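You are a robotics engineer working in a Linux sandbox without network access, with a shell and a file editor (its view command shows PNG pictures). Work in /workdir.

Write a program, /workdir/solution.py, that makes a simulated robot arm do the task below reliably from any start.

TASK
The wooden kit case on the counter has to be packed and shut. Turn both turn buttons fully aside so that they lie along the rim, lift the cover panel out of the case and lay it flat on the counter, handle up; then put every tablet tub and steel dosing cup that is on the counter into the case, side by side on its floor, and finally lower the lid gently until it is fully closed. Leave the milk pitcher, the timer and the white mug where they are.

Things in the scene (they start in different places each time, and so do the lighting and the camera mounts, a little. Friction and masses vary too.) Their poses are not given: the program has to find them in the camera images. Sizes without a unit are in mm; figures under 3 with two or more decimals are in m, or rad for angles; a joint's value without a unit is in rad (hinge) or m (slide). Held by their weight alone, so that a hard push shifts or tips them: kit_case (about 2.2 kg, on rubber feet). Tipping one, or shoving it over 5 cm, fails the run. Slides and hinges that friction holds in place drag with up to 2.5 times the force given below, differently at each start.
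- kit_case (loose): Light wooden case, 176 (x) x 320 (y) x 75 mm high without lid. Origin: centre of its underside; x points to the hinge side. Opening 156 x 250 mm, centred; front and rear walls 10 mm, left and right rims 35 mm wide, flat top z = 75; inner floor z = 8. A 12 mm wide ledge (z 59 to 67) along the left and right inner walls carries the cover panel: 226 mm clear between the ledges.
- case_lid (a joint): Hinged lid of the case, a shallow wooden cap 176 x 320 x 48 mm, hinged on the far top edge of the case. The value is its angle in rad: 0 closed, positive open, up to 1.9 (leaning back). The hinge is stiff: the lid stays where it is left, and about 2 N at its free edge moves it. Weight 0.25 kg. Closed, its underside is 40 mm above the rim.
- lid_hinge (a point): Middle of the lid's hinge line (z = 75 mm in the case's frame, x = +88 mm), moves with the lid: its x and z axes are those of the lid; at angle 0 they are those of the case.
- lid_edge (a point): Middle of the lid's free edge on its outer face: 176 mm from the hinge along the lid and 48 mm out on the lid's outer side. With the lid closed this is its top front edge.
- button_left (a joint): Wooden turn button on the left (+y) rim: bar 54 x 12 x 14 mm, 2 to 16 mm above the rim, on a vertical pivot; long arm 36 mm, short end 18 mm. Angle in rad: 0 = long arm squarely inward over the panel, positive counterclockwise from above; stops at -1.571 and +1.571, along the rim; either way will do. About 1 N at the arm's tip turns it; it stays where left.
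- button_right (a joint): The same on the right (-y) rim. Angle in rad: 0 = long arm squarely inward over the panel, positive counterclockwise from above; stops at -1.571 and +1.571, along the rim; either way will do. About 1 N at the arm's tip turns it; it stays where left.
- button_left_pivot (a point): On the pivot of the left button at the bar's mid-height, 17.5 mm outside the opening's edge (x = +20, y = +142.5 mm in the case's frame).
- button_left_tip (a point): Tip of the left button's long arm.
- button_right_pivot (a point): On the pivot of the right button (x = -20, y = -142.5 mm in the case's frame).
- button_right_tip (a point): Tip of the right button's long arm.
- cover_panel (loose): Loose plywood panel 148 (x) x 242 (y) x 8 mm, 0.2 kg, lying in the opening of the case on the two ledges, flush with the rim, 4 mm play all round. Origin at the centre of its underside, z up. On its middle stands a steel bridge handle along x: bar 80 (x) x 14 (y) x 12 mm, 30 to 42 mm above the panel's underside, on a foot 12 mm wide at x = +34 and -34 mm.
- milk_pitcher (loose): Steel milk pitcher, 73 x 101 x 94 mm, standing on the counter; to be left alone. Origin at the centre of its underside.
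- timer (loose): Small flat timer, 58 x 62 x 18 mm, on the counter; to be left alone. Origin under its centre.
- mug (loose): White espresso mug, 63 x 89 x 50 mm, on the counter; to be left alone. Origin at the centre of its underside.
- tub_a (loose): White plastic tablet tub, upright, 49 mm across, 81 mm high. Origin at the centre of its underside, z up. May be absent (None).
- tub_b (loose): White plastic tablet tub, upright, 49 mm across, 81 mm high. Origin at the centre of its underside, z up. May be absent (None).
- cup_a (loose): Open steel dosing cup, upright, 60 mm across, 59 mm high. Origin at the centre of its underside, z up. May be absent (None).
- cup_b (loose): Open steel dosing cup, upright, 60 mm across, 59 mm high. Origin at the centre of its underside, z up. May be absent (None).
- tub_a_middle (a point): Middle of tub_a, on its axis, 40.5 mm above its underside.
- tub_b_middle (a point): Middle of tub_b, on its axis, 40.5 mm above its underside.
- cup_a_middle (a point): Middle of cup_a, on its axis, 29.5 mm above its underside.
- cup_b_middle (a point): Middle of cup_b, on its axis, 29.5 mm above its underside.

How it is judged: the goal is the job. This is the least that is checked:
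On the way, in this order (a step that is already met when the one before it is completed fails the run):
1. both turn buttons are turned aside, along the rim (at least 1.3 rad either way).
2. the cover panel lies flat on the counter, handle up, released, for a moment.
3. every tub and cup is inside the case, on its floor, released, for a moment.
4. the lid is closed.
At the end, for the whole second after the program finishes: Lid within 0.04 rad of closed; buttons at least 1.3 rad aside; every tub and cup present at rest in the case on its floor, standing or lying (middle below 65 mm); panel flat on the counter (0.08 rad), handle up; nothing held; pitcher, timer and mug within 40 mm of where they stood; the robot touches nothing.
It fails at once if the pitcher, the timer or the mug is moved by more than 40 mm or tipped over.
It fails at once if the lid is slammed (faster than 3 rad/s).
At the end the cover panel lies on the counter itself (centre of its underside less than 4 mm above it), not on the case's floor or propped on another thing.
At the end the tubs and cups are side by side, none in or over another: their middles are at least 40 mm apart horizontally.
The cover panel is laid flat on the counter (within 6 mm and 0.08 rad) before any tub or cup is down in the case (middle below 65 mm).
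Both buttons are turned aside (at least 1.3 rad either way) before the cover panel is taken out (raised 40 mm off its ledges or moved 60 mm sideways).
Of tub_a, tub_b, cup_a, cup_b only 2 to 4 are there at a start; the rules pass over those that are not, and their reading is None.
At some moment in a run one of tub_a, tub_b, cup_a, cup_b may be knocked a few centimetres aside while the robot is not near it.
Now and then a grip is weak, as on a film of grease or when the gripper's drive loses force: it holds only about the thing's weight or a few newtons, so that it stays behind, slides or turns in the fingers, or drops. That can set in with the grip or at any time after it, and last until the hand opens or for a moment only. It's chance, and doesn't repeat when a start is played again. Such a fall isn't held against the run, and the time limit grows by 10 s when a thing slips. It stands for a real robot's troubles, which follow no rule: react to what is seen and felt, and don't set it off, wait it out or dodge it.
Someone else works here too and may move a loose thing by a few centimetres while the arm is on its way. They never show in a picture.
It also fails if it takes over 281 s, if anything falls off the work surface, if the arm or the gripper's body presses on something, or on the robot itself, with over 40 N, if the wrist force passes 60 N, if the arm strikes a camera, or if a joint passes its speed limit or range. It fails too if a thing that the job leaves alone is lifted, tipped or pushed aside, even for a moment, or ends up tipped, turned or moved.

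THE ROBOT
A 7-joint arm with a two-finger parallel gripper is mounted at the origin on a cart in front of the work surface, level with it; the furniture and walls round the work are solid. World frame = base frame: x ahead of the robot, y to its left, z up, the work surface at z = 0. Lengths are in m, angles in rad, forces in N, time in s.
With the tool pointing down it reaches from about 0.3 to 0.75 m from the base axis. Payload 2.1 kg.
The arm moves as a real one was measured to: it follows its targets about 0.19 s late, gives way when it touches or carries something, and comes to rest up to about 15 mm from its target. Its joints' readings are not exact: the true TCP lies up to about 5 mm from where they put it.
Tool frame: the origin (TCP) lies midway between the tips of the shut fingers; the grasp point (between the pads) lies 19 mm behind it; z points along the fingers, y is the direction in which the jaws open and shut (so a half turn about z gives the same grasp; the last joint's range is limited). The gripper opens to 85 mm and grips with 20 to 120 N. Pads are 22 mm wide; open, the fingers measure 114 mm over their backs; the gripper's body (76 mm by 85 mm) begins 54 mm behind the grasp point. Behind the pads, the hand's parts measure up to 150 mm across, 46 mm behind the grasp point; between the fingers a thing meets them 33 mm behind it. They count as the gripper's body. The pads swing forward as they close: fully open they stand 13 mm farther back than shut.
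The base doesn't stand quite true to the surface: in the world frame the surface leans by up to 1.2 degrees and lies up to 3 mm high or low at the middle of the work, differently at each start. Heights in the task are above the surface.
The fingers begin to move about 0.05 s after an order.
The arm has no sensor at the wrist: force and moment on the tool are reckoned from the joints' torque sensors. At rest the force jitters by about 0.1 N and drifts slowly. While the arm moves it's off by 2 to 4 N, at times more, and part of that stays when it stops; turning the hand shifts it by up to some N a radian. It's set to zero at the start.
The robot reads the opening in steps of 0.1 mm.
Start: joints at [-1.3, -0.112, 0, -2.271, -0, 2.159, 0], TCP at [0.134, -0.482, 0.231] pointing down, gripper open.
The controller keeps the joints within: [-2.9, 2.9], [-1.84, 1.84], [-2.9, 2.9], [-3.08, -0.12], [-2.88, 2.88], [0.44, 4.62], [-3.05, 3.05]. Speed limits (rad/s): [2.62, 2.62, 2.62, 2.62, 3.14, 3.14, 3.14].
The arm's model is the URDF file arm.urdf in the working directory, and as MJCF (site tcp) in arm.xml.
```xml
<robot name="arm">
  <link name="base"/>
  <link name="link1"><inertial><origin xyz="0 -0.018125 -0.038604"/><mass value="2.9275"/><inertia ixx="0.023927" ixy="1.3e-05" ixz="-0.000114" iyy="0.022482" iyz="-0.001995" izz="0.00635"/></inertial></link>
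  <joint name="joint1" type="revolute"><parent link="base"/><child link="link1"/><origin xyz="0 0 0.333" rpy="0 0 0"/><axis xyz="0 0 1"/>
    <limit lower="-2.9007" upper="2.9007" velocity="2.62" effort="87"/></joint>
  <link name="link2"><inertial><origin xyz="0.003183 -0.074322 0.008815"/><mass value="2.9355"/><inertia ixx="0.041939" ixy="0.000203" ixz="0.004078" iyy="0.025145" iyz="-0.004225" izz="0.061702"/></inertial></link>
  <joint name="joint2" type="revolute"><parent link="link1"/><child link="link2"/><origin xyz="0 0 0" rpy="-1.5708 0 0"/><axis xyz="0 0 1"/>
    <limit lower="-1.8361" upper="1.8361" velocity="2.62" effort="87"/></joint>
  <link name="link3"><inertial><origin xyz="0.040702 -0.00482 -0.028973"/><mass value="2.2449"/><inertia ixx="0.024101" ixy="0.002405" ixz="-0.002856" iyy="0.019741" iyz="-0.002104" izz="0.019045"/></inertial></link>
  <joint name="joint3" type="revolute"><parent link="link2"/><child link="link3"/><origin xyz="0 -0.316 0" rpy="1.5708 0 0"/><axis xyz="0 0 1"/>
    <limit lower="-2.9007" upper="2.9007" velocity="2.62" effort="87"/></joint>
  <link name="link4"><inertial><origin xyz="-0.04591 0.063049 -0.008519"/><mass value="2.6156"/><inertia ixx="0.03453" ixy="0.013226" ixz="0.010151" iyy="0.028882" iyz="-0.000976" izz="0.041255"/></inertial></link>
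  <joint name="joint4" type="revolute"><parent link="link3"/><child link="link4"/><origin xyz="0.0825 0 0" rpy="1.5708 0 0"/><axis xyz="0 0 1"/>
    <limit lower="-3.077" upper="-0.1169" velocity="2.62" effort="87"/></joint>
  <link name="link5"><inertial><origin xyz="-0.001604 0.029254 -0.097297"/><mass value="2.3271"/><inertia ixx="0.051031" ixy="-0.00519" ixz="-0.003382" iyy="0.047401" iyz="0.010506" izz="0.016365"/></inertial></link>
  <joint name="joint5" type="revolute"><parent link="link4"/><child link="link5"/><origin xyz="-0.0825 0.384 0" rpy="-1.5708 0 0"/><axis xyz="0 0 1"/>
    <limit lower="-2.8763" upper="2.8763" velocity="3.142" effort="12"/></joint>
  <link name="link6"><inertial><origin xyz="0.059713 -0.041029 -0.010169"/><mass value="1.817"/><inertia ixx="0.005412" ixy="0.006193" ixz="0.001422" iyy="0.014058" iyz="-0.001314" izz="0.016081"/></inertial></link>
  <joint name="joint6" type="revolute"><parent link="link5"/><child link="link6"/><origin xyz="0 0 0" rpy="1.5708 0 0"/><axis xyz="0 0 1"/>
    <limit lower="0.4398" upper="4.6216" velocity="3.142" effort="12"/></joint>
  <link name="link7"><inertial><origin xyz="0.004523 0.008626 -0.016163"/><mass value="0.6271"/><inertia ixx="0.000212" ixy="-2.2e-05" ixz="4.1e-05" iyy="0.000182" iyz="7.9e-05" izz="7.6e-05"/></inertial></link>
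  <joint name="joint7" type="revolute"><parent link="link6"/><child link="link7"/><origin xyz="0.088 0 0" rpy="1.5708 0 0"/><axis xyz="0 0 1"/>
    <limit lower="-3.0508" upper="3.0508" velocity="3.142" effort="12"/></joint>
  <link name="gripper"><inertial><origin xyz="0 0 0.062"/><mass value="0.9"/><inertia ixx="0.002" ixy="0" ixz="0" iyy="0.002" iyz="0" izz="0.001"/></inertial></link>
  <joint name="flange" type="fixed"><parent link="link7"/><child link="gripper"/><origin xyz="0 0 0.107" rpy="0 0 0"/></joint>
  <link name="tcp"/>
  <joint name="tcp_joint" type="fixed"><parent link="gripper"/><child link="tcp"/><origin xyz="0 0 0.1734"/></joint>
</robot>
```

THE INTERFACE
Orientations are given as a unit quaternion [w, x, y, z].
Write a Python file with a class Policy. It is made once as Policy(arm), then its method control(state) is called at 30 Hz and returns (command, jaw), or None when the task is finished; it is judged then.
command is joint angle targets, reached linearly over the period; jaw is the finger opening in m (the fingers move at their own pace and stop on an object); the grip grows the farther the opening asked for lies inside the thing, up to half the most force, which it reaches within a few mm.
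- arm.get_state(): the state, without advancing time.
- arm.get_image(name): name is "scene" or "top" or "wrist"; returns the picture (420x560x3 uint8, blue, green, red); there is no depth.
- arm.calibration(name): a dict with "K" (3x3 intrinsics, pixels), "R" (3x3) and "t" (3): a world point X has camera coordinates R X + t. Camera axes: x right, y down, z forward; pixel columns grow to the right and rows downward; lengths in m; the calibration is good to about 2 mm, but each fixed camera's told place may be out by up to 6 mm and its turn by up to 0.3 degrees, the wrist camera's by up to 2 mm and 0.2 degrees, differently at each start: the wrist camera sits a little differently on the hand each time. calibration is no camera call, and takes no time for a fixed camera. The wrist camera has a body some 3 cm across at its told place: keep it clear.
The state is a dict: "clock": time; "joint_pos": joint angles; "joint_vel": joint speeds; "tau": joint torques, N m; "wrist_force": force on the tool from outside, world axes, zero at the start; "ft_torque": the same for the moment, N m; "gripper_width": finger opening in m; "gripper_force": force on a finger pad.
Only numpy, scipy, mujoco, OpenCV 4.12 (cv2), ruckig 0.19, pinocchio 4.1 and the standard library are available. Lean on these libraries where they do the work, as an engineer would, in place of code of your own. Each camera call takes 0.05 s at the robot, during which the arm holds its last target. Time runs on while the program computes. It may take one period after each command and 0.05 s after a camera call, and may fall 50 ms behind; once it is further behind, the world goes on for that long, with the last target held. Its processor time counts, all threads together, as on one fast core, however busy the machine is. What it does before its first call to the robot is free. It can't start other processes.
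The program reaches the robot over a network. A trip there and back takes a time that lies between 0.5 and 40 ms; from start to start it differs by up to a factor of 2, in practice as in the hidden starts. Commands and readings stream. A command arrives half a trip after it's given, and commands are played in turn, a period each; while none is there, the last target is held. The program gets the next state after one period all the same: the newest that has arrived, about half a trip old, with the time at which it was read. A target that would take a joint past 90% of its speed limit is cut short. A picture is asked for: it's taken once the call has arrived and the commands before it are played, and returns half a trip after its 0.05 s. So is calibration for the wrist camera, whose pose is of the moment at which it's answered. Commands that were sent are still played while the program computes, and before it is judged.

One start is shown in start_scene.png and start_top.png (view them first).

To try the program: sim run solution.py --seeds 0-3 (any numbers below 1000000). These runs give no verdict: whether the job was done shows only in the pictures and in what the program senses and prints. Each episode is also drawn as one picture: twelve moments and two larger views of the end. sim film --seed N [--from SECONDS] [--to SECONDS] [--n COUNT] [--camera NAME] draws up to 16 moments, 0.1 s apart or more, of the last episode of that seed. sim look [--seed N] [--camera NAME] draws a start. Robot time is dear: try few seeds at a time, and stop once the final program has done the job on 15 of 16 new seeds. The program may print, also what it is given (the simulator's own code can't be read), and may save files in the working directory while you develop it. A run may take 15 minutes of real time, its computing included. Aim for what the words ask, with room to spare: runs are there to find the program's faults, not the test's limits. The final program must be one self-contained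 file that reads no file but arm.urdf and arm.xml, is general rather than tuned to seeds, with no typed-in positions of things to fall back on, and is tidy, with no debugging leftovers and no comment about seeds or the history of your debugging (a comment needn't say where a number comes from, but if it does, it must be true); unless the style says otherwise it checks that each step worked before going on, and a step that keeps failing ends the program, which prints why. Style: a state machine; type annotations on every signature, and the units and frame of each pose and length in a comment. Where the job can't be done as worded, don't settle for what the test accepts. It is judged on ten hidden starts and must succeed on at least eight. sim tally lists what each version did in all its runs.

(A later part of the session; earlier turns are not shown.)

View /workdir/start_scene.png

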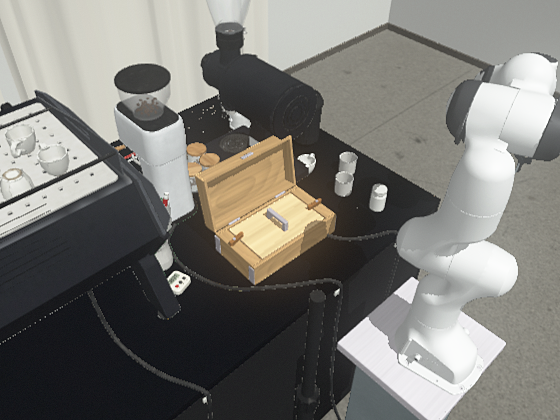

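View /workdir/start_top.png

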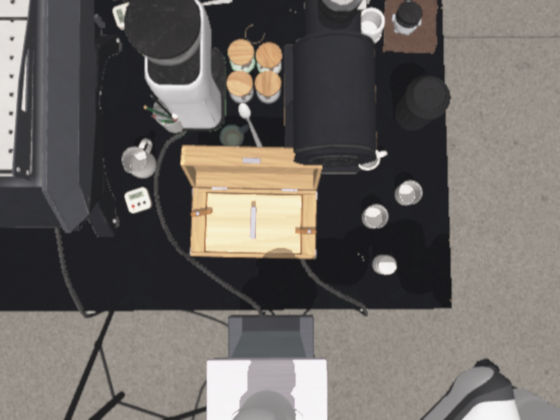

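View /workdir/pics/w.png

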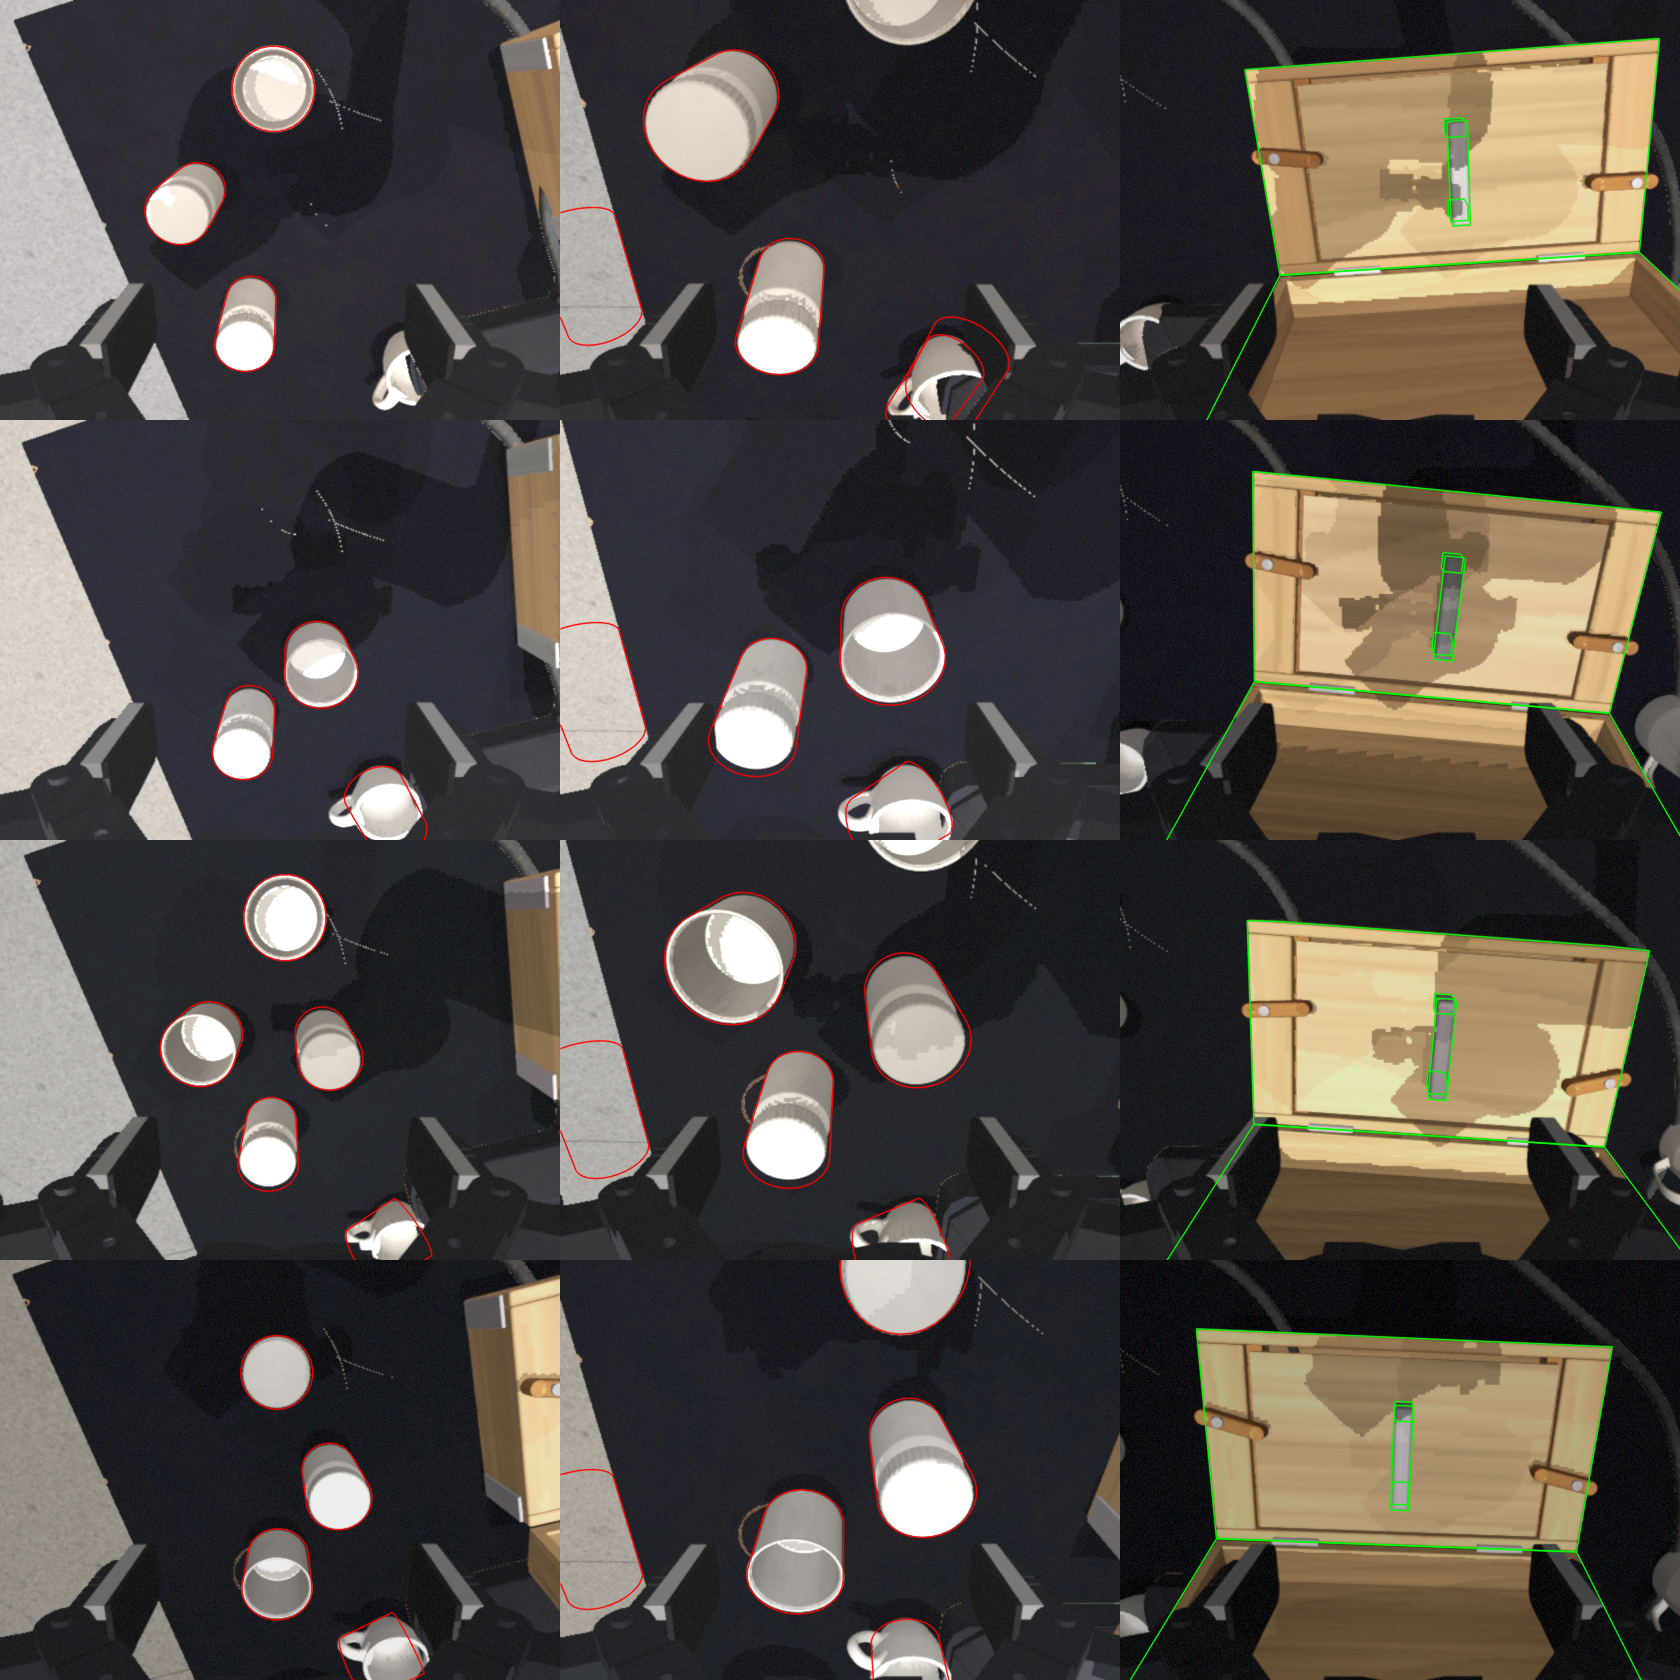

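```bash
cd /workdir; cat > dev/prof.py <<'E'
import sys;sys.path.insert(0,'dev')
from vt import *
tn=np.linspace(0,2*np.pi,32,endpoint=False)
def rings(pr): return np.array([[r*np.cos(a),r*np.sin(a),z] for r,z in pr for a in tn])
ims=[]
for f in sorted(glob.glob('data/p2_*')):
    _,p=pickle.load(open(f,'rb'));c,_=find_case(mk(p[0],'top'),mk(p[0],'scene'));c,sc=fit_case(c,[.02,.02,.005,.012,.012,.05,.05],[mk(p[2],'wrist')],.02)
    vs=[mk(p[0],'wrist'),mk(p[1],'wrist')];v=vs[0];vs[1].slop=3
    for px,r in pale_blobs(v,.05):
        it=identify([v],px,c.counter_z(v.lift(px,.05)))
        b=it.pose[:3]-[0,0,it.kind.height/2]
        if it.upright:
            H=it.kind.height;R=it.kind.radius
            x,s=fit(lambda q:[rings([(q[3],0),(R,.004),(R,q[4]),(q[5],H)])+q[:3]],np.r_[b,R-.001,.055,R-.001],[.01,.01,.004,.002,.005,.003],vs,Finish.PALE,.005);print(it.kind.name,x[2]-b[2],x[3:],s)
    for v in vs:
        q=v.project(np.array([.70,-.29,.03])).astype(int);im=np.pad(v.image,((100,200),(100,100),(0,0)))[q[1]:q[1]+200,q[0]:q[0]+200];ims.append(cv2.resize(im,None,fx=2,fy=2))
for s in (6,9,11,1):
    d=pickle.load(open(f'data/s{s}.pkl','rb'));v=mk(d,'scene');q=v.project(np.array([.66,-.3,.03])).astype(int);ims.append(cv2.resize(v.image[q[1]-40:q[1]+40,q[0]-40:q[0]+40],None,fx=5,fy=5,interpolation=cv2.INTER_CUBIC))
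tile(ims,4,'pics/w.png')
E
python3 dev/prof.py
```

View /workdir/pics/w.png

```text
cup 0.0033414299264175416 [0.029  0.0602 0.029 ] 1.0
tub -0.0009543647293984261 [0.0235 0.0552 0.0234] 0.925
tub 0.0008895290930151926 [0.023  0.0552 0.0233] 0.5028901734104047
cup -0.0005545599211486123 [0.0296 0.0555 0.029 ] 0.8719211822660099
tub -0.0046462117330725765 [0.0224 0.055  0.0229] 1.0
cup 0.0016060362636489364 [0.029  0.0574 0.029 ] 0.9915966386554622
cup -0.004376257755008574 [0.029  0.0567 0.0286] 0.946078431372549
tub -0.004459606754027698 [0.0235 0.0545 0.0227] 1.0
tub -0.005826303345710199 [0.0224 0.0537 0.0227] 1.0
tub 0.0006911617058666395 [0.0235 0.0547 0.0231] 1.0
cup -0.003101741908915667 [0.0297 0.0578 0.029 ] 1.0
tub 0.0008809834034271971 [0.0232 0.0535 0.0228] 1.0
```

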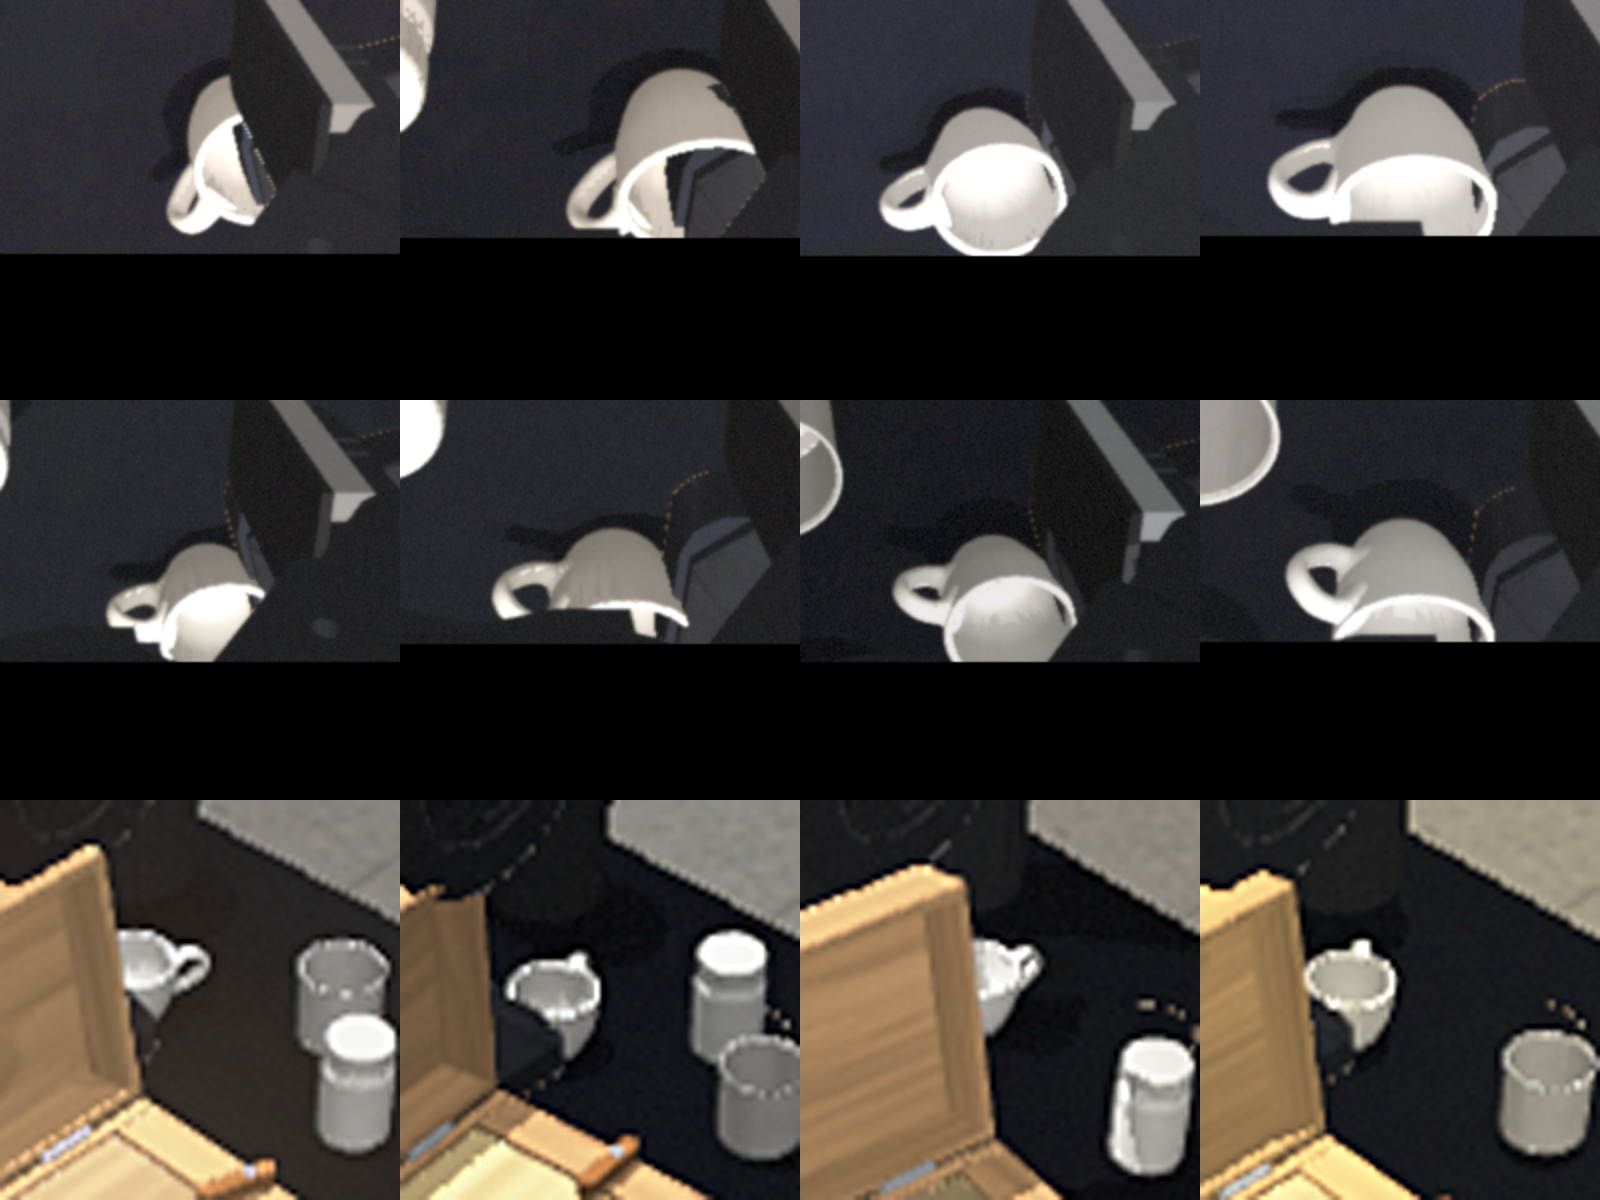

